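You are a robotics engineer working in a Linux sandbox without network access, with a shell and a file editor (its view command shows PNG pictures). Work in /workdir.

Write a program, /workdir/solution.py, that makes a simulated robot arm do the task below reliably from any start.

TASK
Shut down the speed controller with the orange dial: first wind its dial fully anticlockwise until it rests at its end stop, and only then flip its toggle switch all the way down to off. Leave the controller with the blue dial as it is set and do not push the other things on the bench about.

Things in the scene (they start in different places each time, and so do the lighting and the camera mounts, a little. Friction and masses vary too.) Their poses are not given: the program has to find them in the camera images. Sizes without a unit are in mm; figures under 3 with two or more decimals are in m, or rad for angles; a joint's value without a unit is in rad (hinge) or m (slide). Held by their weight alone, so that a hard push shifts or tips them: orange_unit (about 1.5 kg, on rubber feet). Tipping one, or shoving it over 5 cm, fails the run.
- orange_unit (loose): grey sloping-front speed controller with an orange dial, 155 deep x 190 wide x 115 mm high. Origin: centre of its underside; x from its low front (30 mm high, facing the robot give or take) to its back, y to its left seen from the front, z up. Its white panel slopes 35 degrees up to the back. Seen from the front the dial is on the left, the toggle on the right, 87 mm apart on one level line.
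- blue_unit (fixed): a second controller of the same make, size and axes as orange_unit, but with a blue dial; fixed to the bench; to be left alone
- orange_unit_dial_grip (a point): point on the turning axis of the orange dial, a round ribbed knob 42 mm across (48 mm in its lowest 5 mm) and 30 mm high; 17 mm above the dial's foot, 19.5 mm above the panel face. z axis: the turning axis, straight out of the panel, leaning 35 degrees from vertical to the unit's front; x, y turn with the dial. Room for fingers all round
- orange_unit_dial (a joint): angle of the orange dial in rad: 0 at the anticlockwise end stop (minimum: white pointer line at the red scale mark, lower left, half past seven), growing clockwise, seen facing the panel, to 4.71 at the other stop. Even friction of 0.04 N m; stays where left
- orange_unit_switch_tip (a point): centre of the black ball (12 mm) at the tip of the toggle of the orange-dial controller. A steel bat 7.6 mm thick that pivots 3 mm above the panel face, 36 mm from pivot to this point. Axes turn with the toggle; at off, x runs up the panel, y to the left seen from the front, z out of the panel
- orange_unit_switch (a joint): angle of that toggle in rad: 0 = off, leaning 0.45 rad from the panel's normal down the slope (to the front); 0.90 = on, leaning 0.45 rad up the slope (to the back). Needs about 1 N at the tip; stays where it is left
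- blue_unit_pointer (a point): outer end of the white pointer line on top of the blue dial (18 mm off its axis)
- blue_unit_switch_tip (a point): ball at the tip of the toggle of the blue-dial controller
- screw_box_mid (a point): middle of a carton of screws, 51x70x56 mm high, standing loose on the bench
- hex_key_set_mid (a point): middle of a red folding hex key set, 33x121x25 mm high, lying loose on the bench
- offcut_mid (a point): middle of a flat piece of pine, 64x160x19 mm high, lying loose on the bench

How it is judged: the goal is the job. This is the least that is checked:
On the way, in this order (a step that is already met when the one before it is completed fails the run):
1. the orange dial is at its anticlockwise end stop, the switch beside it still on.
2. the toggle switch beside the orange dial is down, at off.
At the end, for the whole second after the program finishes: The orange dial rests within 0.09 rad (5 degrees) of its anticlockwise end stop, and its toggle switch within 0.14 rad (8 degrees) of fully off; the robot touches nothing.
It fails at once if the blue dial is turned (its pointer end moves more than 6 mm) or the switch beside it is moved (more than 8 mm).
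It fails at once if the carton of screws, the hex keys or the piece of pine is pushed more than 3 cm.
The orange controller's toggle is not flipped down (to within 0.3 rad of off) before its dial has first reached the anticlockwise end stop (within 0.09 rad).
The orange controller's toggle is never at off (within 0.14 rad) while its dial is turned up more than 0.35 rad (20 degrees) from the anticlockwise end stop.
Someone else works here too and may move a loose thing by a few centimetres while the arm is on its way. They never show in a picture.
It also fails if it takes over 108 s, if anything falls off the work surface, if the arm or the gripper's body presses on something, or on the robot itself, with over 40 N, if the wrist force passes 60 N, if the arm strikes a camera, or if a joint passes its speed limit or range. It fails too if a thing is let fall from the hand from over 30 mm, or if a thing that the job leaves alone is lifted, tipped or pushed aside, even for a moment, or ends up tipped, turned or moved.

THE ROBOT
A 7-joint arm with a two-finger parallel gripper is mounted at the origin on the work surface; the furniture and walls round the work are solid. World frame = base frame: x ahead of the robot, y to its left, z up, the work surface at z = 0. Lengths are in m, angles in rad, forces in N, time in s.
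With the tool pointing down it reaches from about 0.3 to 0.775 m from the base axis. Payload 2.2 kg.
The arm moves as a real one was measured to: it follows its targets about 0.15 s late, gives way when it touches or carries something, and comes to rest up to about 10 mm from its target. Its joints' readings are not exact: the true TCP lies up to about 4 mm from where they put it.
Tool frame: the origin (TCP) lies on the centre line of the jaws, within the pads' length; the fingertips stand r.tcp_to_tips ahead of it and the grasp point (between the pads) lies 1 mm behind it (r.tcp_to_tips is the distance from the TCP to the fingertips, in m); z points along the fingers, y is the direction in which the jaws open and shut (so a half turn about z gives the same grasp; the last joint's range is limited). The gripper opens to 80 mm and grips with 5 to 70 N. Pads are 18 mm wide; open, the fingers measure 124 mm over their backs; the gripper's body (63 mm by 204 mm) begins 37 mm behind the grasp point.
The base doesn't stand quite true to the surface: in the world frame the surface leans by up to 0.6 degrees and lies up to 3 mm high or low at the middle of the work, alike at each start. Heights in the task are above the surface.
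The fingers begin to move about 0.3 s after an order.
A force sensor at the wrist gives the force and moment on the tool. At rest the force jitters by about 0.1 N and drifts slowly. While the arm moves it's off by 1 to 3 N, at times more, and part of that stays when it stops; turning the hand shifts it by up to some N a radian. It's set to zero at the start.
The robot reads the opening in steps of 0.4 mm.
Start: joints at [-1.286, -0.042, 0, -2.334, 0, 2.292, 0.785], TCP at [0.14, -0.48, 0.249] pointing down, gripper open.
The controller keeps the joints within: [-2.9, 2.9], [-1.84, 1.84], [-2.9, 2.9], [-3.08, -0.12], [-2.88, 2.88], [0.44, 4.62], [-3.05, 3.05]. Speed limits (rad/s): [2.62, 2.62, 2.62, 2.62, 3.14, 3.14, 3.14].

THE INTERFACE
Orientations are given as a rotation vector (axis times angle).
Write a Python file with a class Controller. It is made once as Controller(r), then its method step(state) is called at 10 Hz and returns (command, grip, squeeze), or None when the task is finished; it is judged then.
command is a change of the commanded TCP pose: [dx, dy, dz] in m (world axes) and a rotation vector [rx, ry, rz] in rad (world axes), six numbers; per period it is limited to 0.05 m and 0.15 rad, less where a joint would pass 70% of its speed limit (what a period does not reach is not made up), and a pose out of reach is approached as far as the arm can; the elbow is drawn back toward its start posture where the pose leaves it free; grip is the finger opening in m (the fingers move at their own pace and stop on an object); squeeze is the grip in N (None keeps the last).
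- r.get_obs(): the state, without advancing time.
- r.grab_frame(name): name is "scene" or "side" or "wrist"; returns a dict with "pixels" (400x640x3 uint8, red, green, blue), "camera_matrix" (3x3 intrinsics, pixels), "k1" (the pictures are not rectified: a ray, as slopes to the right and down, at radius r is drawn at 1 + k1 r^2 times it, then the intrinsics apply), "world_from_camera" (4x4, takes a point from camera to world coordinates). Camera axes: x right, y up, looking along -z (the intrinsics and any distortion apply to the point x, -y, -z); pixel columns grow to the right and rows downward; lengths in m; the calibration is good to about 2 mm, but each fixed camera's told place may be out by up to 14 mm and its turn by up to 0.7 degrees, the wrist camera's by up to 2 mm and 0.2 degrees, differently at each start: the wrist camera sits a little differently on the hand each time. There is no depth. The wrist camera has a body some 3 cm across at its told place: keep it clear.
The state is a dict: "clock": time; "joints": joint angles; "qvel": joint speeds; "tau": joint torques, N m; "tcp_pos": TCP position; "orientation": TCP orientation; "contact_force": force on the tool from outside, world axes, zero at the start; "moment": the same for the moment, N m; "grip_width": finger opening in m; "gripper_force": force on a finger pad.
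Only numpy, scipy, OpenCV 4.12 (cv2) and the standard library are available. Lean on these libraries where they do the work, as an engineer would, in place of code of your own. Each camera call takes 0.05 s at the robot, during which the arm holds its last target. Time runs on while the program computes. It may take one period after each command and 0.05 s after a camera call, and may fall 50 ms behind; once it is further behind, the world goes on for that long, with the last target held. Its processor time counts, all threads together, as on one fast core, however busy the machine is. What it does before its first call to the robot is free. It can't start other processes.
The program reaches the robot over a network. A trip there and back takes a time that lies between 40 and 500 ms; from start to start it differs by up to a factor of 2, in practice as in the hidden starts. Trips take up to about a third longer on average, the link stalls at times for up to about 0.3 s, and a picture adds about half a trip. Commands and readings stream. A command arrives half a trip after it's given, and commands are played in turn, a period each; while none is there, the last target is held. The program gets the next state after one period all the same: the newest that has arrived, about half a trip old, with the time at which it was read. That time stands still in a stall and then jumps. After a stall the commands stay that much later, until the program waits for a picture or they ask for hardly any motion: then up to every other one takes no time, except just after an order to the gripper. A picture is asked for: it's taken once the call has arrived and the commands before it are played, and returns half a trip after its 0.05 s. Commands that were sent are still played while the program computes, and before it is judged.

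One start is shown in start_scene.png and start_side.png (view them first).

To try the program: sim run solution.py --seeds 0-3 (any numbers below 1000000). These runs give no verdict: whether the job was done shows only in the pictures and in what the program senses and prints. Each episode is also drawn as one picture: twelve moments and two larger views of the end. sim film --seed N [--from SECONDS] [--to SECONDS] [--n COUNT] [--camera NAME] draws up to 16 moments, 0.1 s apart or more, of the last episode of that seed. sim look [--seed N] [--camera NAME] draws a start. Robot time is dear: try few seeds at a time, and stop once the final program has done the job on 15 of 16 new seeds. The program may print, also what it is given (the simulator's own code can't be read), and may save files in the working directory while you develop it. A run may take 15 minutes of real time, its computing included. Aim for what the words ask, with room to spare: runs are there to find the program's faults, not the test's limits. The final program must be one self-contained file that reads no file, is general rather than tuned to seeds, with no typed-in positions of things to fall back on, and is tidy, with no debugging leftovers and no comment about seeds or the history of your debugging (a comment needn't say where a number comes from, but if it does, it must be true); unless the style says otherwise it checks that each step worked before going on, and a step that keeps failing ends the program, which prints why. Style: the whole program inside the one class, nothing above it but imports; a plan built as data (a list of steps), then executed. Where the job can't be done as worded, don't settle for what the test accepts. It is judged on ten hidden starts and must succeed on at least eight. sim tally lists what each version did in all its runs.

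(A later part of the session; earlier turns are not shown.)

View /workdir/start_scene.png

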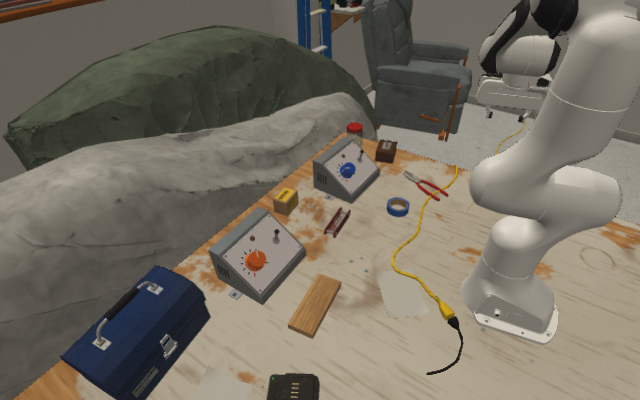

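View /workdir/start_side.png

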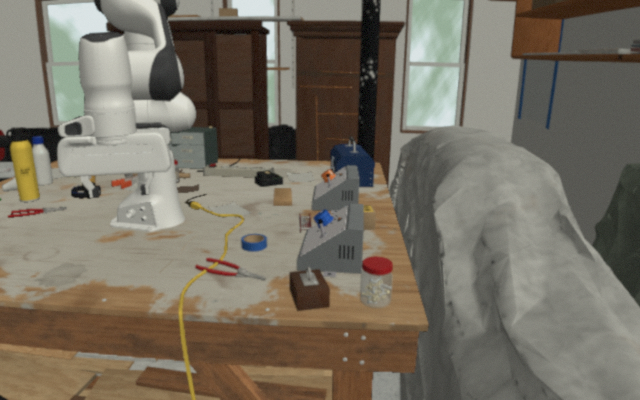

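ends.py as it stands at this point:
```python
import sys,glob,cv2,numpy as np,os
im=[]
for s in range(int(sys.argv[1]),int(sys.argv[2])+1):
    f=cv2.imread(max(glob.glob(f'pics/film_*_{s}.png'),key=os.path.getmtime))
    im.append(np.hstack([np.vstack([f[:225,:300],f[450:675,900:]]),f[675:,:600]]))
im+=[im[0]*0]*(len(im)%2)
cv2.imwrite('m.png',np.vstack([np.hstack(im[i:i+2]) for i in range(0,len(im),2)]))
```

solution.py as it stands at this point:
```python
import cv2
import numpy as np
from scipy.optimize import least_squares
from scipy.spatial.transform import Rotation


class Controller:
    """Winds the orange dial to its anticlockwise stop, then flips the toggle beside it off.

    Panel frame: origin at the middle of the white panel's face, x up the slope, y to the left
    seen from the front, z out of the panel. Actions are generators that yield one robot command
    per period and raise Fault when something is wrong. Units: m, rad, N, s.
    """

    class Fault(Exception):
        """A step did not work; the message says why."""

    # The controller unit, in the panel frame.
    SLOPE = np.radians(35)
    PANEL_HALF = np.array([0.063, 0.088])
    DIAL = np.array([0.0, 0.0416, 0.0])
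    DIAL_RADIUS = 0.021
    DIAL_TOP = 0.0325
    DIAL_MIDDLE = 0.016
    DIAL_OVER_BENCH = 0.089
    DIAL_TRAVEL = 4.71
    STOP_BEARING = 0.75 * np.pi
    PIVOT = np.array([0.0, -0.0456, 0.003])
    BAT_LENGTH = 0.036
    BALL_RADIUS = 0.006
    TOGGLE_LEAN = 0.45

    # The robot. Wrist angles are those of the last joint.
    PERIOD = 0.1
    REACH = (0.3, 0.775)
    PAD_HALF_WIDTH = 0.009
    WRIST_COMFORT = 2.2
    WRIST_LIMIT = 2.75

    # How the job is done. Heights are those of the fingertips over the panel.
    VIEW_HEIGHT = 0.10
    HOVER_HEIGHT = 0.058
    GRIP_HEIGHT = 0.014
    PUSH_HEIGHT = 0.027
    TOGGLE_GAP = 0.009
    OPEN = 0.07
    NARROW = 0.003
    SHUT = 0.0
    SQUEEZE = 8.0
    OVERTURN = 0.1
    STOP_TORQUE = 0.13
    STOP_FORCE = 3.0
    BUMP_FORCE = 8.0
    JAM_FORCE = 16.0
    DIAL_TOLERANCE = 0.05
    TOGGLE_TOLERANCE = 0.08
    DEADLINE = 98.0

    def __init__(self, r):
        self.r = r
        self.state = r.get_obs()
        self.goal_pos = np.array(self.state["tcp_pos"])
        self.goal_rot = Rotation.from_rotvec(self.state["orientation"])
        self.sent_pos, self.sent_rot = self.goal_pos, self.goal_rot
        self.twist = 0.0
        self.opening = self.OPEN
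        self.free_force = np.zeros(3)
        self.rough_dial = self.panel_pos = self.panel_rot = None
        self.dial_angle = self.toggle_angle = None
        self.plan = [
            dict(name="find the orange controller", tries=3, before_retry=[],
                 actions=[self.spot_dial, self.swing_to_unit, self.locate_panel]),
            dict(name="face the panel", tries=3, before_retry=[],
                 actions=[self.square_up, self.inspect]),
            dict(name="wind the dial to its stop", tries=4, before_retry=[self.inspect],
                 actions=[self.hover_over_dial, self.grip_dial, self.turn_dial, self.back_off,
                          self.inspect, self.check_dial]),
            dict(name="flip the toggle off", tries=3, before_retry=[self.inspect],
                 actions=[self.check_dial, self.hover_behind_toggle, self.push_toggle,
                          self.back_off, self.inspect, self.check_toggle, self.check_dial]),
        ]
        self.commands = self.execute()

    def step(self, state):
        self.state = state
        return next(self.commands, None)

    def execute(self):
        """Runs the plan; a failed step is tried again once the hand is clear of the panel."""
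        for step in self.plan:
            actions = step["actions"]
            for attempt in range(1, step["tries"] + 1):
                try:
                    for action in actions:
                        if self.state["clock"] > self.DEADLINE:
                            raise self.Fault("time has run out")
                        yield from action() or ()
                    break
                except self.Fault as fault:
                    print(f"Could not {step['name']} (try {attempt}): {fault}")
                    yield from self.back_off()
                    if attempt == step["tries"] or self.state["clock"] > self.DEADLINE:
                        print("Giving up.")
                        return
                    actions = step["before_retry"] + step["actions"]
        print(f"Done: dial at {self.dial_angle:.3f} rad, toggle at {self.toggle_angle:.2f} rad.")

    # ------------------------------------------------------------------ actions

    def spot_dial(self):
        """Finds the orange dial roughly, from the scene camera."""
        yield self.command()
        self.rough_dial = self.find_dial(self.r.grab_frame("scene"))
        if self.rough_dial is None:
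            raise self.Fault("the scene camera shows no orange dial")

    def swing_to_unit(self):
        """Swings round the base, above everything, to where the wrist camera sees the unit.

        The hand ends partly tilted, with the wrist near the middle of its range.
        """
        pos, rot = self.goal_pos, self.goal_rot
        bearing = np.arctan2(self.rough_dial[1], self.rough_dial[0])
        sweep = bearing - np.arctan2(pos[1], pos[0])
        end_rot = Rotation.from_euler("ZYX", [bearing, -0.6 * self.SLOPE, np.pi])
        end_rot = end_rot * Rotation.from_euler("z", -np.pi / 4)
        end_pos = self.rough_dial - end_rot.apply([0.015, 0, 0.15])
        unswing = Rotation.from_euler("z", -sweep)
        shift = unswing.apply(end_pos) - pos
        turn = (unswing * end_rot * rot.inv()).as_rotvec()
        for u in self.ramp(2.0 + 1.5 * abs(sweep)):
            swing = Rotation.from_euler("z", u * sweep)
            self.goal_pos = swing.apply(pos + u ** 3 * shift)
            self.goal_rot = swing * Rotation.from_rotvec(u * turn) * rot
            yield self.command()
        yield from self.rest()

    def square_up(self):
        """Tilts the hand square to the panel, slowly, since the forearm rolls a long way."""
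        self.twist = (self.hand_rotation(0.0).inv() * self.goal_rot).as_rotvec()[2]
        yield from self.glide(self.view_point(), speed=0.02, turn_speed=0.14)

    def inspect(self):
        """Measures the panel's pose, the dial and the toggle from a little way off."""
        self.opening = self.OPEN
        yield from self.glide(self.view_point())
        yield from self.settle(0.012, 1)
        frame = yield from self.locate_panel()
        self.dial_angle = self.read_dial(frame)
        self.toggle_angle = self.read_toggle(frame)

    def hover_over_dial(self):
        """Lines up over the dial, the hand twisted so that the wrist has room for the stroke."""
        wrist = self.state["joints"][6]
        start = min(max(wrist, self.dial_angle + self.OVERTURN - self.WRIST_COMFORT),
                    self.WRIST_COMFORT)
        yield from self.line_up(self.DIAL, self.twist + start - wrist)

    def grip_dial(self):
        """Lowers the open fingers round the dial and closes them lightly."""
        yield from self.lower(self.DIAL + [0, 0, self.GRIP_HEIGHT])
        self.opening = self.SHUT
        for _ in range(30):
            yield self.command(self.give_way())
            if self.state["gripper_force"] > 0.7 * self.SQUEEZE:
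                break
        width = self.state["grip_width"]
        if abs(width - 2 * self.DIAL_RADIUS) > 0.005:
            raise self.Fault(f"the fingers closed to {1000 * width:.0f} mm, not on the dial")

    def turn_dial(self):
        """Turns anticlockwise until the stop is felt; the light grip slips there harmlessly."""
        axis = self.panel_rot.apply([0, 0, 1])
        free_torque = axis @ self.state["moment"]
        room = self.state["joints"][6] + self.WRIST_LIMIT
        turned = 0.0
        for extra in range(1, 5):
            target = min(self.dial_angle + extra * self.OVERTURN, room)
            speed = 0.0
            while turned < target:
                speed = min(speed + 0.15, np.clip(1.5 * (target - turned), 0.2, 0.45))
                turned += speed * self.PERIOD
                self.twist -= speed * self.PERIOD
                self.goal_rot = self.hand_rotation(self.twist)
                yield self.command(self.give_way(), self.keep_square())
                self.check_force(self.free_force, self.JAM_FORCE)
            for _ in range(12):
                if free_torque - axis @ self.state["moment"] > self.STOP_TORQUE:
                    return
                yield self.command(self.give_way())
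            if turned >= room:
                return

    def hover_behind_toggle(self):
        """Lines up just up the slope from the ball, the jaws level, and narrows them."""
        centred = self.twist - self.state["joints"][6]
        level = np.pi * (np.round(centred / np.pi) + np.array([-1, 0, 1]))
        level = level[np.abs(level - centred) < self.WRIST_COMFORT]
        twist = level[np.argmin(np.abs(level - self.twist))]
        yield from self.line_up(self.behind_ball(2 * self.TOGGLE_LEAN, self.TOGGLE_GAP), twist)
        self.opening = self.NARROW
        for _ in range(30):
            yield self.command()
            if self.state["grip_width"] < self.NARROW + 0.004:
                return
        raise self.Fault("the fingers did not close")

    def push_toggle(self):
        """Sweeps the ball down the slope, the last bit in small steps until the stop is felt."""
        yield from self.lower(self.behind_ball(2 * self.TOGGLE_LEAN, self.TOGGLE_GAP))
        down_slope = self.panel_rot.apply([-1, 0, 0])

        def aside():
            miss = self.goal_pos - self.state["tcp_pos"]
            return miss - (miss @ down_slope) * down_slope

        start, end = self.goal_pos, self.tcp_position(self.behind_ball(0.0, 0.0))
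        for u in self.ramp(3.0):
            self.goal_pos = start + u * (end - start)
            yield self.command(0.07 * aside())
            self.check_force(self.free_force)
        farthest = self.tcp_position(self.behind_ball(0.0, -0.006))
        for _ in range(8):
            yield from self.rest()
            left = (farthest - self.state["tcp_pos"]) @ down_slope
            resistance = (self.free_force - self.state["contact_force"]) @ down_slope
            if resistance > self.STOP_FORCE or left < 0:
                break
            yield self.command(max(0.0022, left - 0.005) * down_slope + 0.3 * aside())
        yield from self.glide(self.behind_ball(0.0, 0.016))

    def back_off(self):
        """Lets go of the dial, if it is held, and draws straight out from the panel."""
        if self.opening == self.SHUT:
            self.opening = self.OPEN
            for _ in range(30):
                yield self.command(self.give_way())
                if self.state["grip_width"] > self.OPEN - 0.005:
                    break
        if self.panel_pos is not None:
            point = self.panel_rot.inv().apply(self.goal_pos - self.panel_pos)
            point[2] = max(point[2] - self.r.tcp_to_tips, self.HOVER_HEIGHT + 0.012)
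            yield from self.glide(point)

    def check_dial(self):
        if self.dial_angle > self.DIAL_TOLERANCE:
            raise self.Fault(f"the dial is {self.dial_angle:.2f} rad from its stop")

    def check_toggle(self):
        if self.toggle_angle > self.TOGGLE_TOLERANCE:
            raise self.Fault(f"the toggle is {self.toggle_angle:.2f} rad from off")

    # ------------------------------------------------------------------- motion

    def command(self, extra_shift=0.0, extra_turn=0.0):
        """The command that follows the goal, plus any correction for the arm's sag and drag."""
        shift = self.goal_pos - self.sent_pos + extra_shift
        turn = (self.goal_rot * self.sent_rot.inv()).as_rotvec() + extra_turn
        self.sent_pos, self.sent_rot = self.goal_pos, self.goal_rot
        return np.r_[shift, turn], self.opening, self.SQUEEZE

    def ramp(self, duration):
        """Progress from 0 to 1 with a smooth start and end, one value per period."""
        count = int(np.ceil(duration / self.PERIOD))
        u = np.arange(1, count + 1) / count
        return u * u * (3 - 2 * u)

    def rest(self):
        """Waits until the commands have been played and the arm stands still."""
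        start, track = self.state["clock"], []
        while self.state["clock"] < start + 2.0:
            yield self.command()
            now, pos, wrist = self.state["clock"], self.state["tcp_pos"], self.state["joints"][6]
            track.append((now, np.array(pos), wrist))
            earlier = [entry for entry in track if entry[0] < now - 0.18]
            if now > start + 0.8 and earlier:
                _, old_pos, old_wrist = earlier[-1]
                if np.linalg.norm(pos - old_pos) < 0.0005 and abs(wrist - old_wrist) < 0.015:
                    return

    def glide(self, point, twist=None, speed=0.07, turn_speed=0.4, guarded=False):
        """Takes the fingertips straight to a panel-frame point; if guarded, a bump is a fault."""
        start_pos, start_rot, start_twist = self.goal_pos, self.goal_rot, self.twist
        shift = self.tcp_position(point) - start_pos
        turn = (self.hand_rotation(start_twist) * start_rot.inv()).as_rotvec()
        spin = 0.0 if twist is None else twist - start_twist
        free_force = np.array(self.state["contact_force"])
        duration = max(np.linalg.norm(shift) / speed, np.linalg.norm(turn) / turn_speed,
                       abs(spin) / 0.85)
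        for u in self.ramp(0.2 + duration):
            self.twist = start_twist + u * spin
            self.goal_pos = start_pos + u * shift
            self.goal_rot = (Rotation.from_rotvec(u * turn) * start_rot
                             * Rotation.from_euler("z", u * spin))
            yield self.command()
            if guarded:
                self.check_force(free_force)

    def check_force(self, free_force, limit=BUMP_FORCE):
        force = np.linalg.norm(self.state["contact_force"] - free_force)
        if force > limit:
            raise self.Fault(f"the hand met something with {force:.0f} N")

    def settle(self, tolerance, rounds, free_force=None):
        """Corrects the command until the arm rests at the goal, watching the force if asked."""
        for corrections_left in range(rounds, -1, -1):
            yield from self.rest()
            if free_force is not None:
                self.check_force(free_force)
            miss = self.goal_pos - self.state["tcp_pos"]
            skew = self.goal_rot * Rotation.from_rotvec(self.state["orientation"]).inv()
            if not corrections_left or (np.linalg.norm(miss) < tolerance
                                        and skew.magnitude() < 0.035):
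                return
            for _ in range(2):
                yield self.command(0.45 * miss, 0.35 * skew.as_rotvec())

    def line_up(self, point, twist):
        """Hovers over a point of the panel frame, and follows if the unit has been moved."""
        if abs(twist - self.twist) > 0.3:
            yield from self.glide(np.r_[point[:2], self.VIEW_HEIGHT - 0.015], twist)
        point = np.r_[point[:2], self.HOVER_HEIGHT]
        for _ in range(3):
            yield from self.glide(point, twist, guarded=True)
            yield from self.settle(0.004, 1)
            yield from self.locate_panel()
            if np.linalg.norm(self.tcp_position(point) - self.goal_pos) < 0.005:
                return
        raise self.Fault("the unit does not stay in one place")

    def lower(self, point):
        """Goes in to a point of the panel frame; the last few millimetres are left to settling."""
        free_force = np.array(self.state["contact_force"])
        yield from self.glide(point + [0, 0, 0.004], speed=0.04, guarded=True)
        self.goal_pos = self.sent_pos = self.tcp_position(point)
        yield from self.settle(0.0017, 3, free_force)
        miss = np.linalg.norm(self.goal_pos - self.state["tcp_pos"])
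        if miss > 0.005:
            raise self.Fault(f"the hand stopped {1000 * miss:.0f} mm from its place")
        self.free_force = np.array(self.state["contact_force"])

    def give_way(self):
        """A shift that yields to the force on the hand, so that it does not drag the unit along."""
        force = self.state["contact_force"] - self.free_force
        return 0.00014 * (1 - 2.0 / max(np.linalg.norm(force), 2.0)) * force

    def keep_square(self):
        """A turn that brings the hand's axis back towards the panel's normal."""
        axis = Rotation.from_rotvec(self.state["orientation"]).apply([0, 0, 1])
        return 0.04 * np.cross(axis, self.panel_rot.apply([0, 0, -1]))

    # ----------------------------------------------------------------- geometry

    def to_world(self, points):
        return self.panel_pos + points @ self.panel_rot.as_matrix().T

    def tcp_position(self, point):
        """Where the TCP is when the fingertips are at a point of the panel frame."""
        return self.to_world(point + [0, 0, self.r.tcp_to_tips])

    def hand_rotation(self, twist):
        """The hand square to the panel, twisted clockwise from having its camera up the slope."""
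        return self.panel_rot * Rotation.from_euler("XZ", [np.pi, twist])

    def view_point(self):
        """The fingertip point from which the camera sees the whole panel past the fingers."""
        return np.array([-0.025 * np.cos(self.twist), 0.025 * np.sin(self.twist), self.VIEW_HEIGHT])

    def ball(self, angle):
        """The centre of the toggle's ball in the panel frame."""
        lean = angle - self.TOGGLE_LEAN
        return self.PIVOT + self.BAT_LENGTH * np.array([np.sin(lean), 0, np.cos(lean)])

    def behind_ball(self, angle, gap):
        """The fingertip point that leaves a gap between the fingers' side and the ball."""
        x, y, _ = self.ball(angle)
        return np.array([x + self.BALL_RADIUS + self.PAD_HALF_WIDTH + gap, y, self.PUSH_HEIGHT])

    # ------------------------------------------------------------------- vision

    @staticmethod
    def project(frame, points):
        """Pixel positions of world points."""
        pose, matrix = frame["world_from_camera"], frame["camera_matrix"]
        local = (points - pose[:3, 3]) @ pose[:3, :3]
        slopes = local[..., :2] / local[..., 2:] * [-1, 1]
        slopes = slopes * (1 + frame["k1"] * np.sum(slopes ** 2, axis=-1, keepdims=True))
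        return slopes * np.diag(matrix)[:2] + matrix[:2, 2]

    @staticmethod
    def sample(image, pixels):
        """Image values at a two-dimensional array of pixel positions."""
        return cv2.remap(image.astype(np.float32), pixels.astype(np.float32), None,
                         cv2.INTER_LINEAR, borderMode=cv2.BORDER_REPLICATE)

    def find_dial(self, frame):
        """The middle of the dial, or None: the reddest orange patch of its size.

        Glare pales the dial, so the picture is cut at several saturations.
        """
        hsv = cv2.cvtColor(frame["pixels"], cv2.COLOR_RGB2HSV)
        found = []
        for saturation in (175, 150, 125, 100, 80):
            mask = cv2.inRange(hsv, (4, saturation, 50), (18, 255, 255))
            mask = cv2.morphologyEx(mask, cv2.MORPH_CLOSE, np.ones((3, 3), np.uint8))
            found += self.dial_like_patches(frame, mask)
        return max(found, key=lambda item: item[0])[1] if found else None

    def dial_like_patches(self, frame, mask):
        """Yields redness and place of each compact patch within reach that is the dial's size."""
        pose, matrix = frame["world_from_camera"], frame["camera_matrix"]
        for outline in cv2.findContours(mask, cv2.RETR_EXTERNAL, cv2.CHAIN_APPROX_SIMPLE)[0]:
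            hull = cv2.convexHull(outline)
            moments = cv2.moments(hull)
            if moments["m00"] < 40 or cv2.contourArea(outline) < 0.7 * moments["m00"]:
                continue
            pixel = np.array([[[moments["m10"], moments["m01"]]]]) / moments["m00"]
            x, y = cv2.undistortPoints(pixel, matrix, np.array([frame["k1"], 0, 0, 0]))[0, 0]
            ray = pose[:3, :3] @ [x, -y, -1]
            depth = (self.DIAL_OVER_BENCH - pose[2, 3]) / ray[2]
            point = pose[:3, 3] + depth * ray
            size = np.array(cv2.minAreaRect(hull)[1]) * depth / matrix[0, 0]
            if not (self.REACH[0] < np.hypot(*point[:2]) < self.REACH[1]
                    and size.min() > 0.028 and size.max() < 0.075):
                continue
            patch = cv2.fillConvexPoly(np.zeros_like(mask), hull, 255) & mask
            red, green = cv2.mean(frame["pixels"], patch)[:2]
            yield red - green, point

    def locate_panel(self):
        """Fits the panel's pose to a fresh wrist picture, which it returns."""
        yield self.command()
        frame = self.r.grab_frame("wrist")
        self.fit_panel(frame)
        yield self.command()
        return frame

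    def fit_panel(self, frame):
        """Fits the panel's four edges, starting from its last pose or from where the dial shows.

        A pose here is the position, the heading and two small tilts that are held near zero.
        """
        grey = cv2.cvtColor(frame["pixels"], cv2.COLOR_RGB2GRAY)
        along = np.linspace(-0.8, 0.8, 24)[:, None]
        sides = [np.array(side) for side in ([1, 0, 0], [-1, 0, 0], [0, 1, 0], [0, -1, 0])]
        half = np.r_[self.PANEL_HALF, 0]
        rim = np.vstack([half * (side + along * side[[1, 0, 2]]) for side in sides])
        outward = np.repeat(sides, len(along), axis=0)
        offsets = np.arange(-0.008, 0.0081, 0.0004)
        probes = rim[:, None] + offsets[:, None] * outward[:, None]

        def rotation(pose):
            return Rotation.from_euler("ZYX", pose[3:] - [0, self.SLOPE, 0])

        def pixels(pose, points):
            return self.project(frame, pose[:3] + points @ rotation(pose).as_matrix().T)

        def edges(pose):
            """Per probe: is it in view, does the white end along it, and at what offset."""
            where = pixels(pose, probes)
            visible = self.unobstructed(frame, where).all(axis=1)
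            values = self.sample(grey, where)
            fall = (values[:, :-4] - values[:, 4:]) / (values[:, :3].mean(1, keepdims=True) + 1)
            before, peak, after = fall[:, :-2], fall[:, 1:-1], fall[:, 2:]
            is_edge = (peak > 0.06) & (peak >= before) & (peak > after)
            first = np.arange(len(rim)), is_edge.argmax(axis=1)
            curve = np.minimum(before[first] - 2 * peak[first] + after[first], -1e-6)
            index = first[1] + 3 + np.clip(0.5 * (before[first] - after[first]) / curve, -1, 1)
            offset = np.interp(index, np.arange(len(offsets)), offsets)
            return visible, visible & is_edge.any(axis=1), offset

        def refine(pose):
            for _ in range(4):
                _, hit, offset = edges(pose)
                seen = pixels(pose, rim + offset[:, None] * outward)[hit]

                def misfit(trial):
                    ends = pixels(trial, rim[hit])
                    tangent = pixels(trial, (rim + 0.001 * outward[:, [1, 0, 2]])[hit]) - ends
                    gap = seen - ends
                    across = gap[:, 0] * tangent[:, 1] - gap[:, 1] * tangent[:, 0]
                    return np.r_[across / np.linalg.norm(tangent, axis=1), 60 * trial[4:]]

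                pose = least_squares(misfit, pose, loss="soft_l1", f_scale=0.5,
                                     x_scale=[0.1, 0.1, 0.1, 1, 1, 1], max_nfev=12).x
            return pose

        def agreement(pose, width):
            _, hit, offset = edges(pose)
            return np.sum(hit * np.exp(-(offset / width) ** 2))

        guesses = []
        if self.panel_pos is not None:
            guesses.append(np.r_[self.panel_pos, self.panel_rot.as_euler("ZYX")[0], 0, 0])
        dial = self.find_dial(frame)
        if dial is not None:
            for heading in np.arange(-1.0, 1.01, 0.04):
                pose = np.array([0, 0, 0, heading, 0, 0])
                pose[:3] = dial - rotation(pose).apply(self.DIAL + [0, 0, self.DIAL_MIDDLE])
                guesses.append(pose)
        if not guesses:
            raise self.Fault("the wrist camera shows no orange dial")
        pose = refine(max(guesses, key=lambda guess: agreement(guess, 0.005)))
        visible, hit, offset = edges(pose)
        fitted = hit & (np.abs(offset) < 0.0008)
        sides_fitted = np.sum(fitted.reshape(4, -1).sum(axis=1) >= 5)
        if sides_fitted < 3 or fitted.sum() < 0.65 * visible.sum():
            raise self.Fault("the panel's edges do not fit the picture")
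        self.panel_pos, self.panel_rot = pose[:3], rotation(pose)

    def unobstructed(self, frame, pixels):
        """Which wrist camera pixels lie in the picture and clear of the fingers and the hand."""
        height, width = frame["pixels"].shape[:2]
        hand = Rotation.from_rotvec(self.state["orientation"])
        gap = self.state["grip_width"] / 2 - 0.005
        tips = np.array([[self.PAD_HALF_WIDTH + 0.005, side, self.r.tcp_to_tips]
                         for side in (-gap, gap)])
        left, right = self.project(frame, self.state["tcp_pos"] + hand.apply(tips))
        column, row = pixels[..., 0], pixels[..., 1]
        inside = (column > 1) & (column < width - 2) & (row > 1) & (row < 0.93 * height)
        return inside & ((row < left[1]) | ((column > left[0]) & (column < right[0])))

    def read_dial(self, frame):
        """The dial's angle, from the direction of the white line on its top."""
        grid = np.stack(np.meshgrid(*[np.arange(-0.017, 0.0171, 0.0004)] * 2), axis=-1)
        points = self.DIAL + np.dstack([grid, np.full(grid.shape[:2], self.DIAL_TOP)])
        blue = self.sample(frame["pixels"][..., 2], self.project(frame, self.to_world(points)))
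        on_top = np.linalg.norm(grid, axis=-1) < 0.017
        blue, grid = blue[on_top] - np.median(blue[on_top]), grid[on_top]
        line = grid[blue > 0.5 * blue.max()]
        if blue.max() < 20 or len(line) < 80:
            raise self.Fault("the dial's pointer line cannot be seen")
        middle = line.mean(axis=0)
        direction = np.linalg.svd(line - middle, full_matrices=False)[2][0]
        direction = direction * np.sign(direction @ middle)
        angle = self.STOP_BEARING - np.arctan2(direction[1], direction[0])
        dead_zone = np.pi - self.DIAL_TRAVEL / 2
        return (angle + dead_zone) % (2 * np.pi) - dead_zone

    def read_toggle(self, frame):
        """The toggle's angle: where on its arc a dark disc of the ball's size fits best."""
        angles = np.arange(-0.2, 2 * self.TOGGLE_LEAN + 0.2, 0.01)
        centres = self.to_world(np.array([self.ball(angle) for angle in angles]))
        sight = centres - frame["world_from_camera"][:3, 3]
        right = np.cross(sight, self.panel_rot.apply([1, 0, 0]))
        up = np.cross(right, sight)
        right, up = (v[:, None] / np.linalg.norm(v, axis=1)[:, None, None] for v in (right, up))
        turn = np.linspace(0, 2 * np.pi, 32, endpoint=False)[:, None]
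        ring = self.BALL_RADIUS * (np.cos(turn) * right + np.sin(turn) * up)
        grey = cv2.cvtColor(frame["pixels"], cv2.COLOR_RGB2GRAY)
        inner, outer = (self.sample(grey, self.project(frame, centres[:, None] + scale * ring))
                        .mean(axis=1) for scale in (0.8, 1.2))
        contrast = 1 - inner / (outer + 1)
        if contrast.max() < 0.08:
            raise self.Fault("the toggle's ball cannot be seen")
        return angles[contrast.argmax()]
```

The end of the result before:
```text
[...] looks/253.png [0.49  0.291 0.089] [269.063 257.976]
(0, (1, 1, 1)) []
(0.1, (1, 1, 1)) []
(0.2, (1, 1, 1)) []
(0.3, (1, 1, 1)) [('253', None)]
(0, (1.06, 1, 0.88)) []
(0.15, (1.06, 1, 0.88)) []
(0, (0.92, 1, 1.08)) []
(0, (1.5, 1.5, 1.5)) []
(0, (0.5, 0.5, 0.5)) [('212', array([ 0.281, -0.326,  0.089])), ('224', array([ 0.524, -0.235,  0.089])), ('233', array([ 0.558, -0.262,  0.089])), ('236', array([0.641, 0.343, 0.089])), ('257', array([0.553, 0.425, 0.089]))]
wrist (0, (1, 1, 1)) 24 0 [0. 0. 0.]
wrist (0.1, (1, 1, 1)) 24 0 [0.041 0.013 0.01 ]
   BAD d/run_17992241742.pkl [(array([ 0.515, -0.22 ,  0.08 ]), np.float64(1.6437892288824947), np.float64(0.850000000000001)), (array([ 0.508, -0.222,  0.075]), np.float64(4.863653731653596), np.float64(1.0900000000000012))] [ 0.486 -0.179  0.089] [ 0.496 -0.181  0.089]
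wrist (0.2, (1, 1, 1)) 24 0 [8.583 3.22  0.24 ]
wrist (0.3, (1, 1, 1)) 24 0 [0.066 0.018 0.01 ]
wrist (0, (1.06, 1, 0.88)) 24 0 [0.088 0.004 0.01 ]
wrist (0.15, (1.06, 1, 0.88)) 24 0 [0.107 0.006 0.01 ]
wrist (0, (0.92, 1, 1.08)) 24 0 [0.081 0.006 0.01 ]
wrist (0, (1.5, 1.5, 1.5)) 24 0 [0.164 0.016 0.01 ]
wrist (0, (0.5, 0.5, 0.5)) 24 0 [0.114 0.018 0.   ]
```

```bash
cd /workdir; python3 - <<'E'
s=open('solution.py').read()
def rep(a,b):
    global s
    assert s.count(a)==1,a
    s=s.replace(a,b)
rep("(4, saturation, 50)","(4, saturation, 25)")
rep("yield red - green, point","yield (red - green) * min(size.min(), 2 * self.DIAL_RADIUS), point")
rep("Yields redness and place of each compact patch within reach that is the dial's size.","Yields score and place of each compact patch within reach that is the dial's size.")
rep("the reddest orange patch of its size.","the reddest, fullest orange patch of its size.")
open('solution.py','w').write(s)
E
python3 v2.py; awk 'length>100' solution.py
```

```text
looks/112.png [0.494 0.301 0.089] [264.76 259.74]
looks/247.png [0.542 0.285 0.089] [254.943 246.723]
looks/253.png [0.49  0.291 0.089] [269.063 257.976]
(0, (1, 1, 1)) []
(0.1, (1, 1, 1)) []
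(0.2, (1, 1, 1)) []
(0.3, (1, 1, 1)) [('253', None)]
(0, (1.06, 1, 0.88)) []
(0.15, (1.06, 1, 0.88)) []
(0, (0.92, 1, 1.08)) []
(0, (1.5, 1.5, 1.5)) []
(0, (0.5, 0.5, 0.5)) []
wrist (0, (1, 1, 1)) 24 0 [0. 0. 0.]
wrist (0.1, (1, 1, 1)) 24 0 [0.041 0.013 0.01 ]
wrist (0.2, (1, 1, 1)) 24 0 [0.071 0.017 0.01 ]
wrist (0.3, (1, 1, 1)) 24 0 [0.066 0.018 0.01 ]
wrist (0, (1.06, 1, 0.88)) 24 0 [0.088 0.004 0.01 ]
wrist (0.15, (1.06, 1, 0.88)) 24 0 [0.107 0.006 0.01 ]
wrist (0, (0.92, 1, 1.08)) 24 0 [0.081 0.006 0.01 ]
wrist (0, (1.5, 1.5, 1.5)) 24 0 [0.164 0.016 0.01 ]
wrist (0, (0.5, 0.5, 0.5)) 24 0 [0.114 0.018 0.01 ]
```

```bash
cd /workdir; for r in 112 300-303 304-307; do sim run solution.py --seeds $r | grep -v -e drawn -e printed | sed 's/peaks.*limit)//'; done; python3 ends.py 300 307
```

View /workdir/m.png

```text
seed 112: ran (59.58 s)
  : {'wrist_N': 9.08, 'joint_speed': 0.33}
    Done: dial at -0.005 rad, toggle at 0.00 rad.
1 run
seed 300: ran (59.11 s)
  : {'wrist_N': 6.52, 'joint_speed': 0.43}
    Done: dial at -0.000 rad, toggle at -0.02 rad.
seed 301: ran (63.28 s)
  : {'wrist_N': 13.12, 'joint_speed': 0.37}
    Done: dial at -0.010 rad, toggle at -0.02 rad.
seed 302: ran (55.47 s)
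  : {'wrist_N': 5.81, 'joint_speed': 0.4}
    Done: dial at 0.004 rad, toggle at -0.01 rad.
seed 303: ran (55.23 s)
  : {'wrist_N': 4.02, 'joint_speed': 0.42}
    Done: dial at -0.005 rad, toggle at -0.01 rad.
4 run
seed 304: ran (51.33 s)
  : {'wrist_N': 7.08, 'joint_speed': 0.31}
    Done: dial at 0.001 rad, toggle at -0.01 rad.
seed 305: ran (60.33 s)
  : {'wrist_N': 3.86, 'joint_speed': 0.39}
    Done: dial at 0.002 rad, toggle at -0.02 rad.
seed 306: ran (62.3 s)
  : {'wrist_N': 11.26, 'joint_speed': 0.38}
    Done: dial at -0.006 rad, toggle at -0.02 rad.
seed 307: ran (53.13 s)
  : {'wrist_N': 7.64, 'joint_speed': 0.43}
    Done: dial at -0.005 rad, toggle at 0.00 rad.
4 run
```

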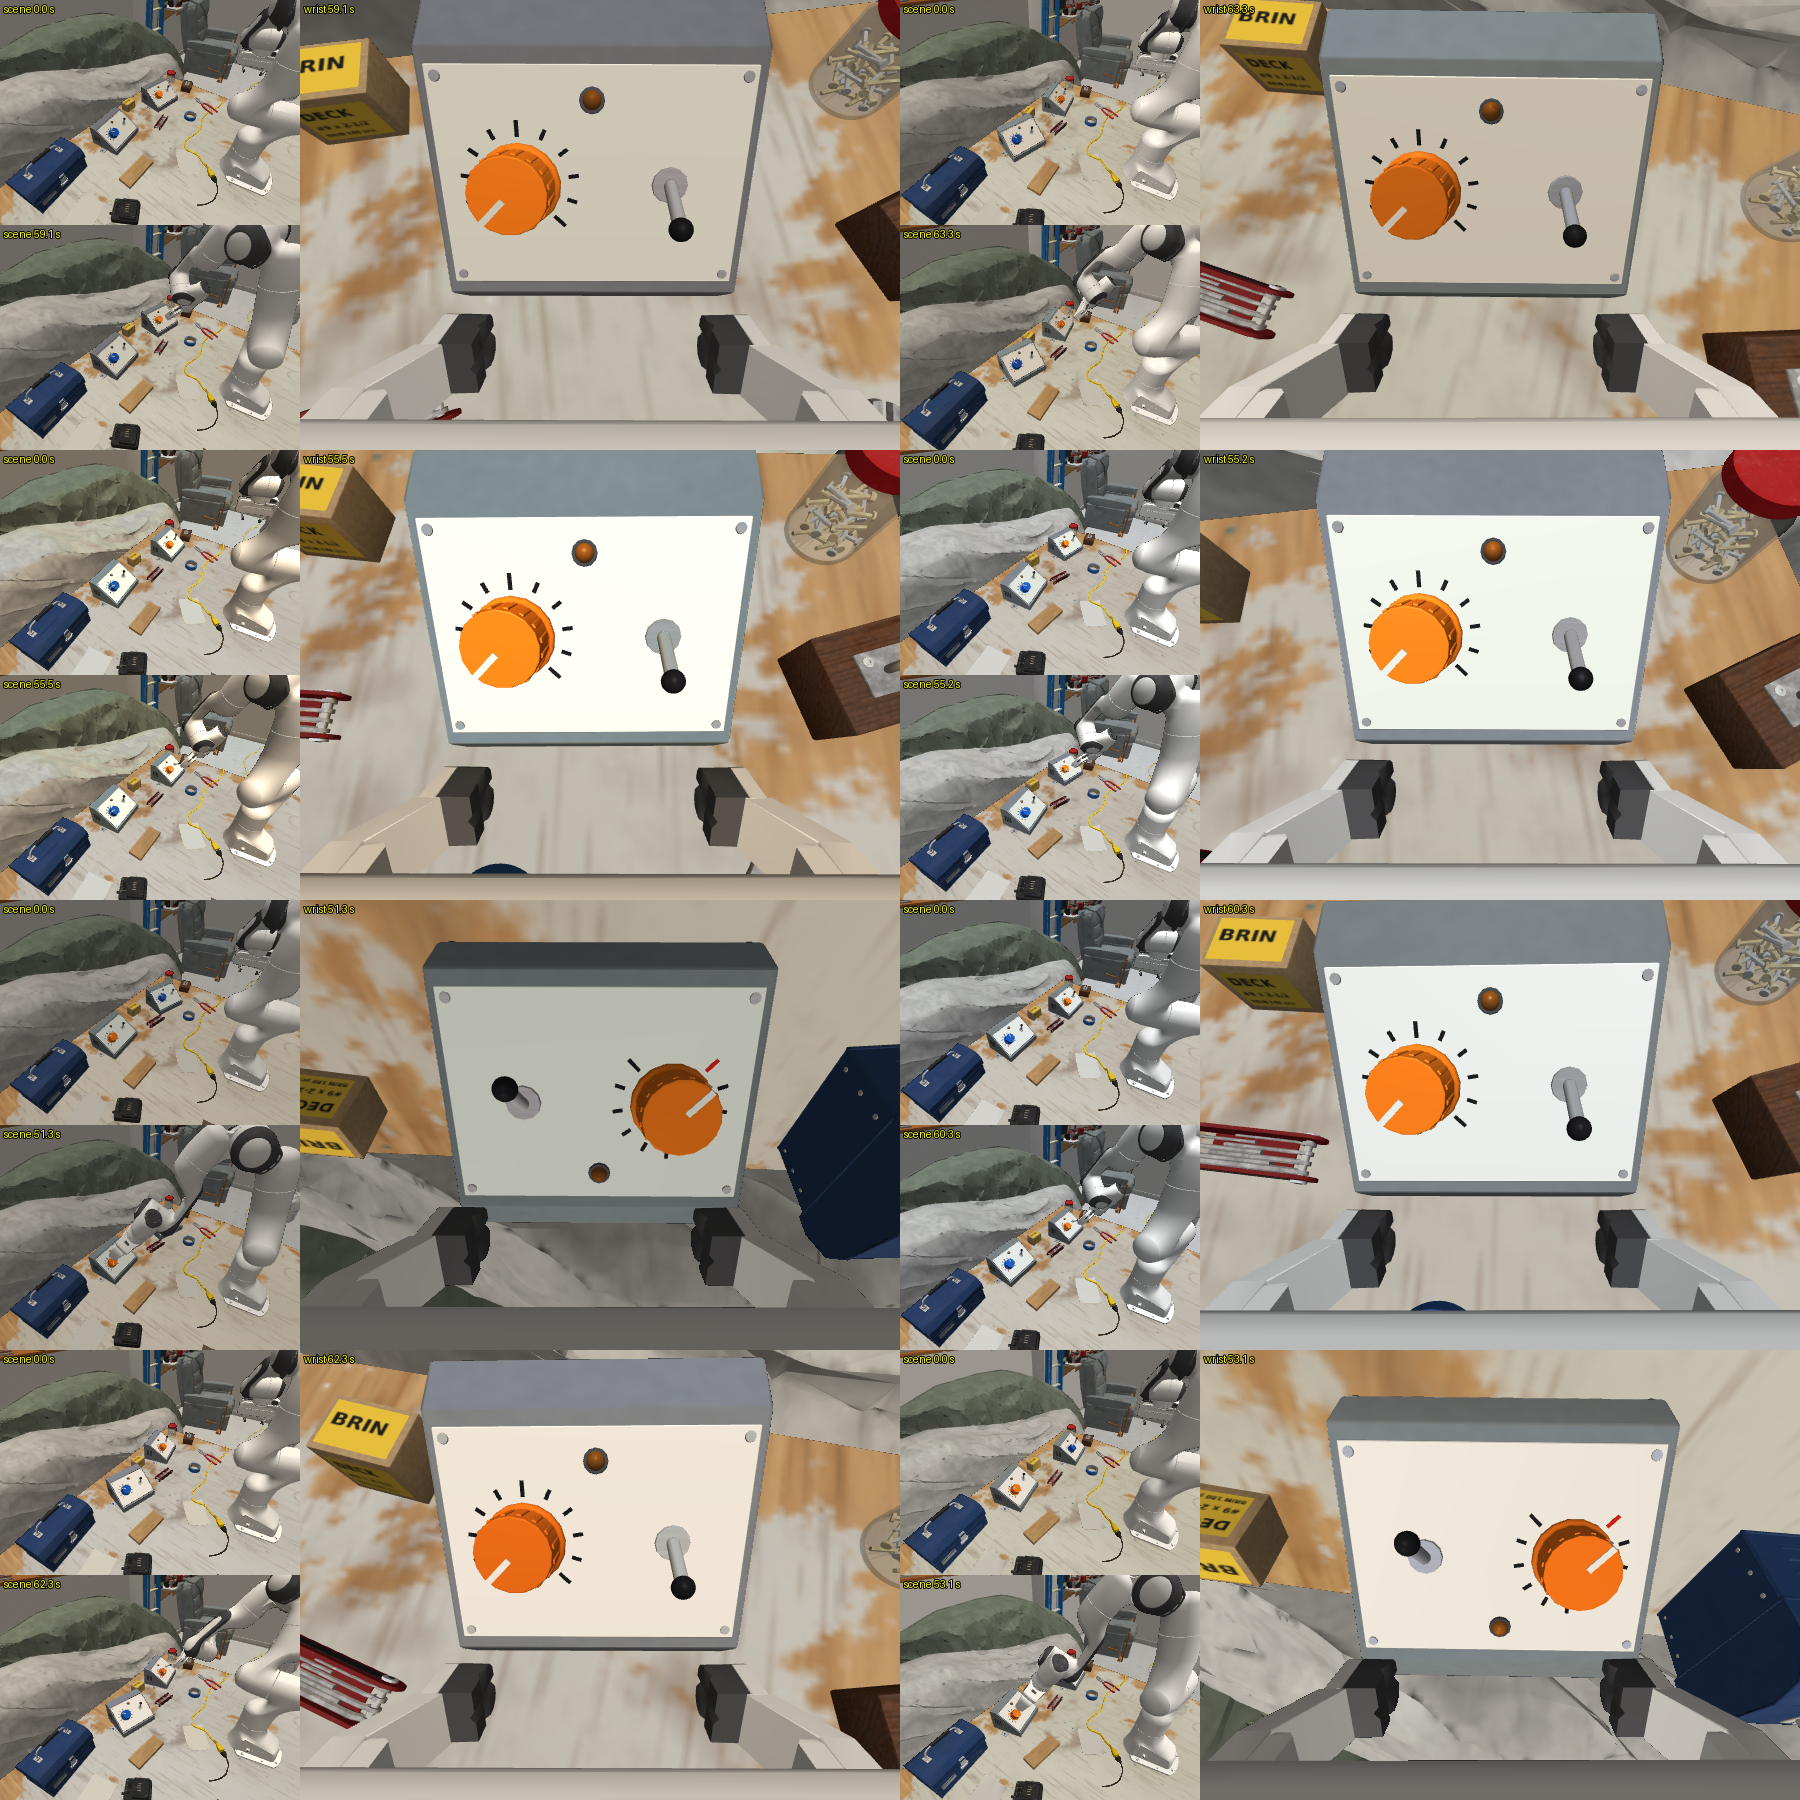

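```bash
cd /workdir; for r in 308-311 312-315; do sim run solution.py --seeds $r | grep -v -e drawn -e printed | sed 's/peaks.*limit)//'; done; python3 ends.py 308 315; sim tally | tail -30; sed -n 1,125p solution.py
```

View /workdir/m.png

```text
seed 308: ran (55.72 s)
  : {'wrist_N': 4.6, 'joint_speed': 0.41}
    Done: dial at 0.009 rad, toggle at -0.01 rad.
seed 309: ran (51.4 s)
  : {'wrist_N': 12.24, 'joint_speed': 0.45}
    Done: dial at 0.002 rad, toggle at -0.01 rad.
seed 310: ran (49.53 s)
  : {'wrist_N': 8.13, 'joint_speed': 0.36}
    Done: dial at 0.001 rad, toggle at 0.00 rad.
seed 311: ran (52.8 s)
  : {'wrist_N': 10.39, 'joint_speed': 0.45}
    Done: dial at 0.003 rad, toggle at -0.01 rad.
4 run
seed 312: ran (57.85 s)
  : {'wrist_N': 9.13, 'joint_speed': 0.34}
    Done: dial at 0.000 rad, toggle at -0.01 rad.
seed 313: ran (56.69 s)
  : {'wrist_N': 9.03, 'joint_speed': 0.31}
    Done: dial at 0.000 rad, toggle at -0.01 rad.
seed 314: ran (56.87 s)
  : {'wrist_N': 5.77, 'joint_speed': 0.4}
    Done: dial at 0.003 rad, toggle at -0.02 rad.
seed 315: ran (51.63 s)
  : {'wrist_N': 5.65, 'joint_speed': 0.3}
    Done: dial at -0.002 rad, toggle at -0.01 rad.
4 run
version 1, p0.py: 1 runs, on seeds 1; peak wrist force 0 N, highest fall 0 mm, largest shift of a thing to be left alone 0 mm
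version 2, p1.py: 2 runs, on seeds 1-2; peak wrist force 1 N, highest fall 0 mm, largest shift of a thing to be left alone 0 mm
version 3, dev.py: 1 runs, on seeds 2; peak wrist force 8 N, highest fall 0 mm, largest shift of a thing to be left alone 0 mm
version 4, dev.py: 2 runs, on seeds 1-2; peak wrist force 9 N, highest fall 0 mm, largest shift of a thing to be left alone 0 mm
version 5, dev.py: 4 runs, on seeds 3-6; peak wrist force 10 N, highest fall 0 mm, largest shift of a thing to be left alone 0 mm
version 6, dev2.py: 2 runs, on seeds 7-8; peak wrist force 13 N, highest fall 0 mm, largest shift of a thing to be left alone 0 mm
version 7, solution.py: 16 runs, on seeds 100-115; peak wrist force 13 N, highest fall 0 mm, largest shift of a thing to be left alone 0 mm
version 8, solution.py as it stands: 17 runs, on seeds 112,300-315; peak wrist force 13 N, highest fall 0 mm, largest shift of a thing to be left alone 0 mm
import cv2
import numpy as np
from scipy.optimize import least_squares
from scipy.spatial.transform import Rotation


class Controller:
    """Winds the orange dial to its anticlockwise stop, then flips the toggle beside it off.

    Panel frame: origin at the middle of the white panel's face, x up the slope, y to the left
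    seen from the front, z out of the panel. Actions are generators that yield one robot command
    per period and raise Fault when something is wrong. Units: m, rad, N, s.
    """

    class Fault(Exception):
        """A step did not work; the message says why."""

    # The controller unit, in the panel frame.
    SLOPE = np.radians(35)
    PANEL_HALF = np.array([0.063, 0.088])
    DIAL = np.array([0.0, 0.0416, 0.0])
    DIAL_RADIUS = 0.021
    DIAL_TOP = 0.0325
    DIAL_MIDDLE = 0.016
    DIAL_OVER_BENCH = 0.089
    DIAL_TRAVEL = 4.71
    STOP_BEARING = 0.75 * np.pi
    PIVOT = np.array([0.0, -0.0456, 0.003])
    BAT_LENGTH = 0.036
    BALL_RADIUS = 0.006
    TOGGLE_LEAN = 0.45

    # The robot. Wrist angles are those of the last joint.
    PERIOD = 0.1
    REACH = (0.3, 0.775)
    PAD_HALF_WIDTH = 0.009
    WRIST_COMFORT = 2.2
    WRIST_LIMIT = 2.75

    # How the job is done. Heights are those of the fingertips over the panel.
    VIEW_HEIGHT = 0.10
    HOVER_HEIGHT = 0.058
    GRIP_HEIGHT = 0.014
    PUSH_HEIGHT = 0.027
    TOGGLE_GAP = 0.009
    OPEN = 0.07
    NARROW = 0.003
    SHUT = 0.0
    SQUEEZE = 8.0
    OVERTURN = 0.1
    STOP_TORQUE = 0.13
    STOP_FORCE = 3.0
    BUMP_FORCE = 8.0
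    JAM_FORCE = 16.0
    DIAL_TOLERANCE = 0.05
    TOGGLE_TOLERANCE = 0.08
    DEADLINE = 98.0

    def __init__(self, r):
        self.r = r
        self.state = r.get_obs()
        self.goal_pos = np.array(self.state["tcp_pos"])
        self.goal_rot = Rotation.from_rotvec(self.state["orientation"])
        self.sent_pos, self.sent_rot = self.goal_pos, self.goal_rot
        self.twist = 0.0
        self.opening = self.OPEN
        self.free_force = np.zeros(3)
        self.rough_dial = self.panel_pos = self.panel_rot = None
        self.dial_angle = self.toggle_angle = None
        self.plan = [
            dict(name="find the orange controller", tries=3, before_retry=[],
                 actions=[self.spot_dial, self.swing_to_unit, self.locate_panel]),
            dict(name="face the panel", tries=3, before_retry=[],
                 actions=[self.square_up, self.inspect]),
            dict(name="wind the dial to its stop", tries=4, before_retry=[self.inspect],
                 actions=[self.hover_over_dial, self.grip_dial, self.turn_dial, self.back_off,
                          self.inspect, self.check_dial]),
            dict(name="flip the toggle off", tries=3, before_retry=[self.inspect],
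                 actions=[self.check_dial, self.hover_behind_toggle, self.push_toggle,
                          self.back_off, self.inspect, self.check_toggle, self.check_dial]),
        ]
        self.commands = self.execute()

    def step(self, state):
        self.state = state
        return next(self.commands, None)

    def execute(self):
        """Runs the plan; a failed step is tried again once the hand is clear of the panel."""
        for step in self.plan:
            actions = step["actions"]
            for attempt in range(1, step["tries"] + 1):
                try:
                    for action in actions:
                        if self.state["clock"] > self.DEADLINE:
                            raise self.Fault("time has run out")
                        yield from action() or ()
                    break
                except self.Fault as fault:
                    print(f"Could not {step['name']} (try {attempt}): {fault}")
                    yield from self.back_off()
                    if attempt == step["tries"] or self.state["clock"] > self.DEADLINE:
                        print("Giving up.")
                        return
                    actions = step["before_retry"] + step["actions"]
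        print(f"Done: dial at {self.dial_angle:.3f} rad, toggle at {self.toggle_angle:.2f} rad.")

    # ------------------------------------------------------------------ actions

    def spot_dial(self):
        """Finds the orange dial roughly, from the scene camera."""
        yield self.command()
        self.rough_dial = self.find_dial(self.r.grab_frame("scene"))
        if self.rough_dial is None:
            raise self.Fault("the scene camera shows no orange dial")

    def swing_to_unit(self):
        """Swings round the base, above everything, to where the wrist camera sees the unit.

        The hand ends partly tilted, with the wrist near the middle of its range.
        """
        pos, rot = self.goal_pos, self.goal_rot
        bearing = np.arctan2(self.rough_dial[1], self.rough_dial[0])
        sweep = bearing - np.arctan2(pos[1], pos[0])
        end_rot = Rotation.from_euler("ZYX", [bearing, -0.6 * self.SLOPE, np.pi])
```

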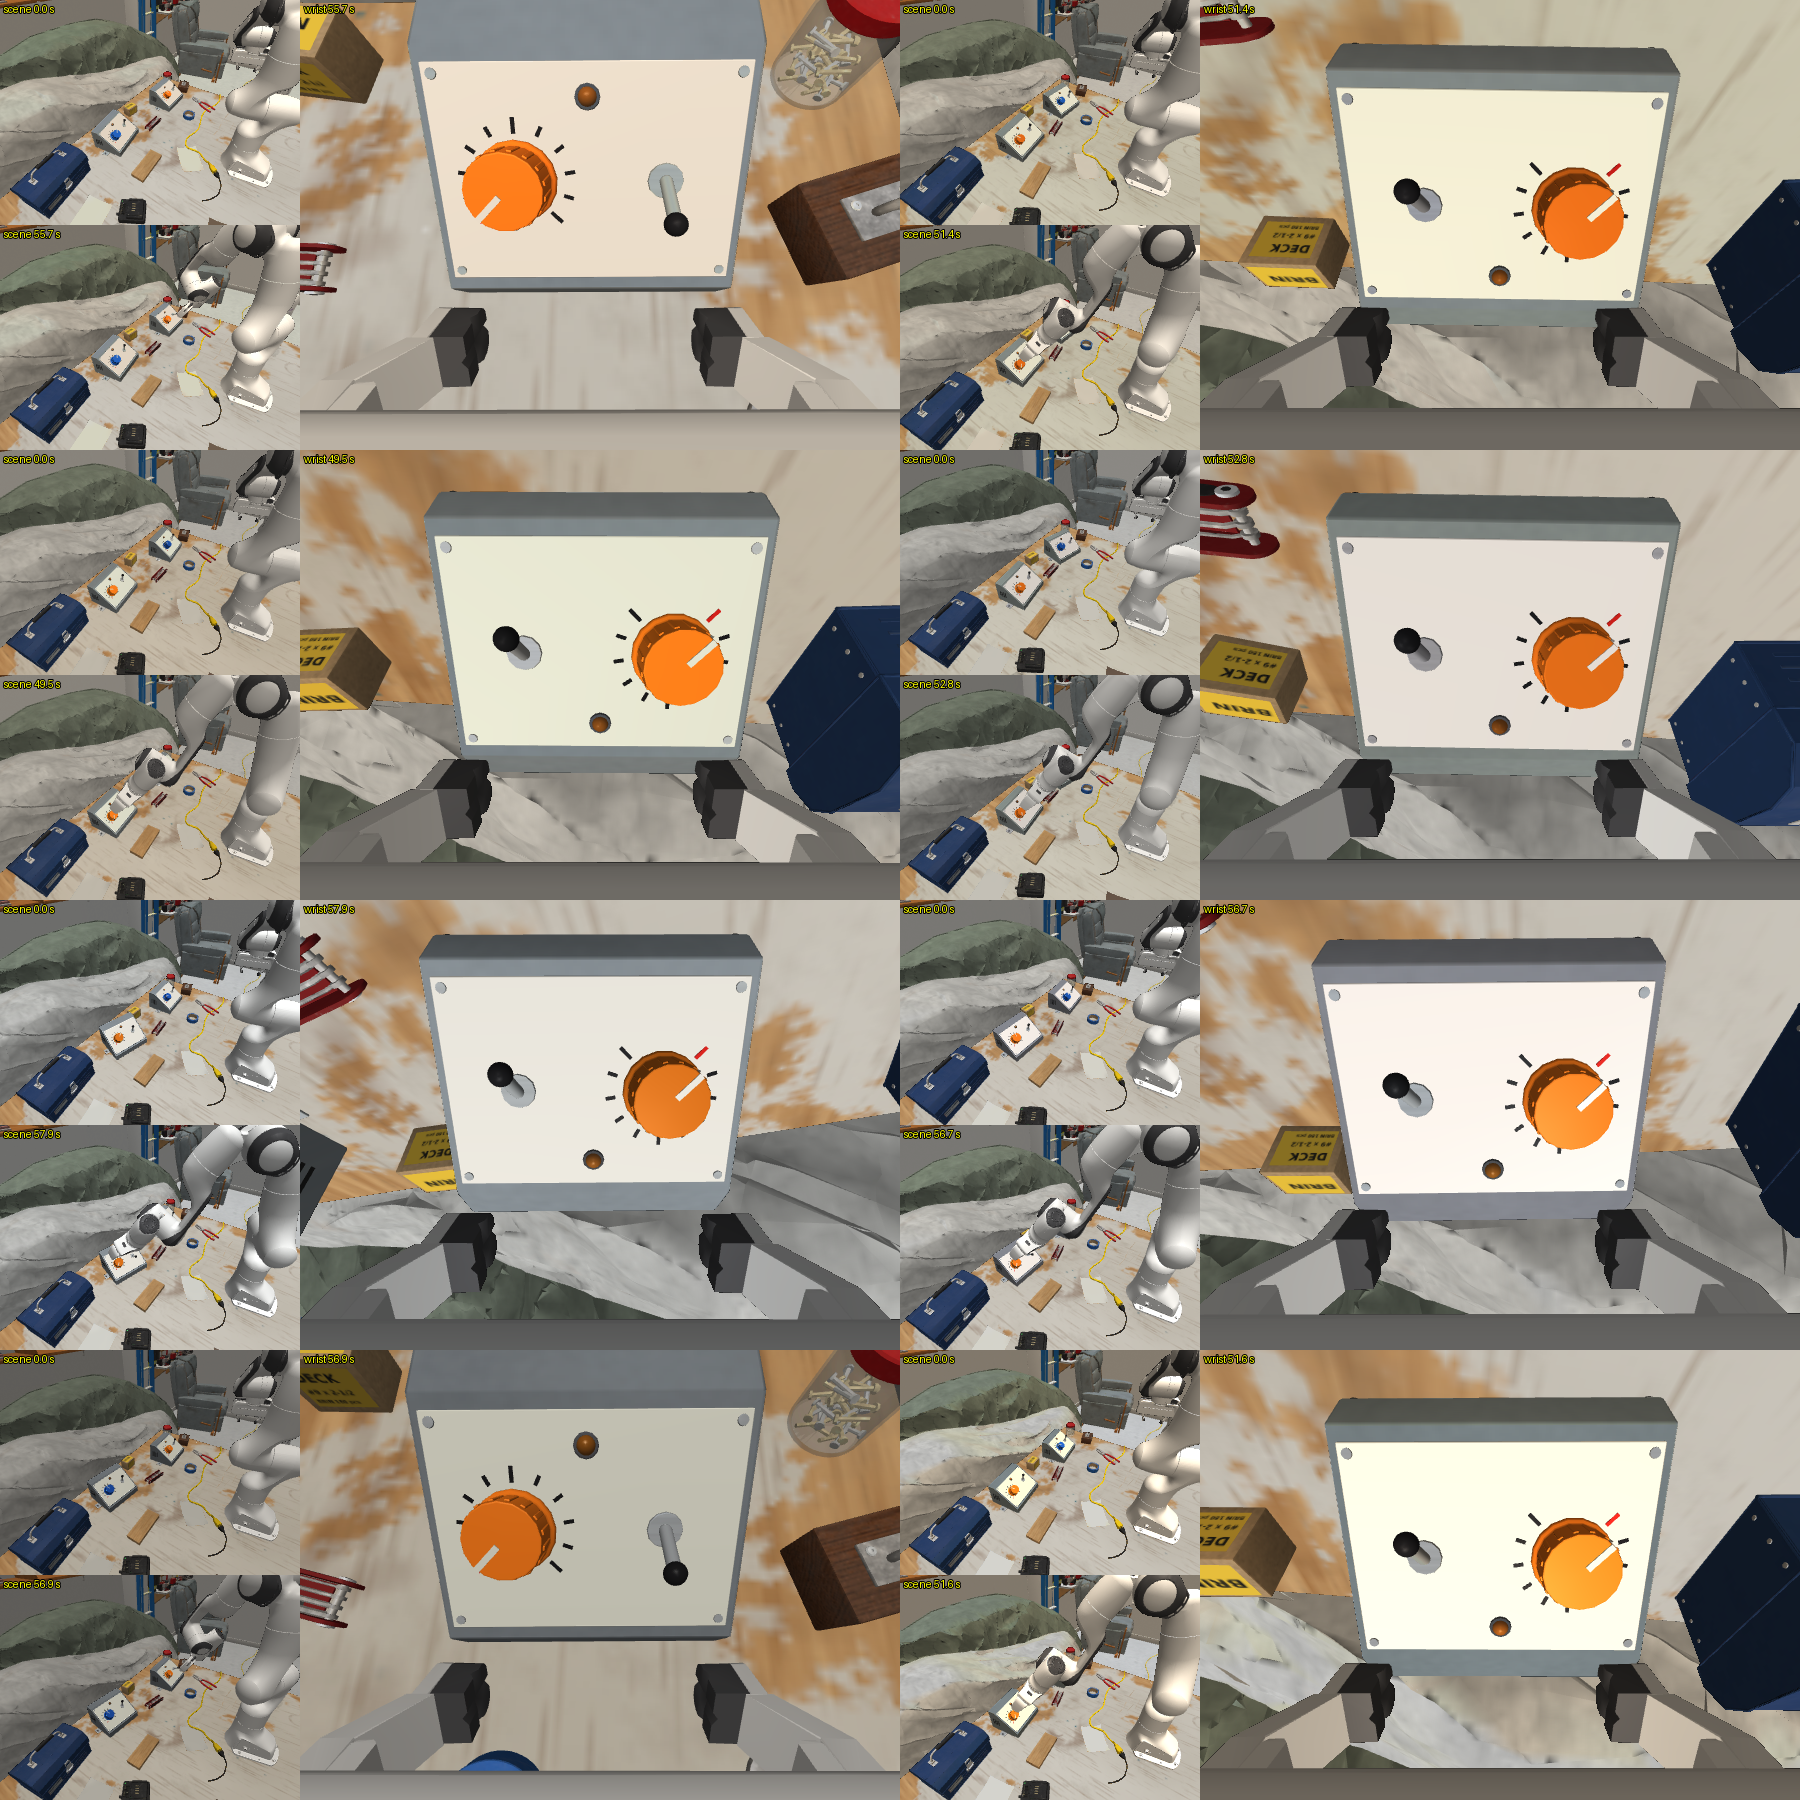

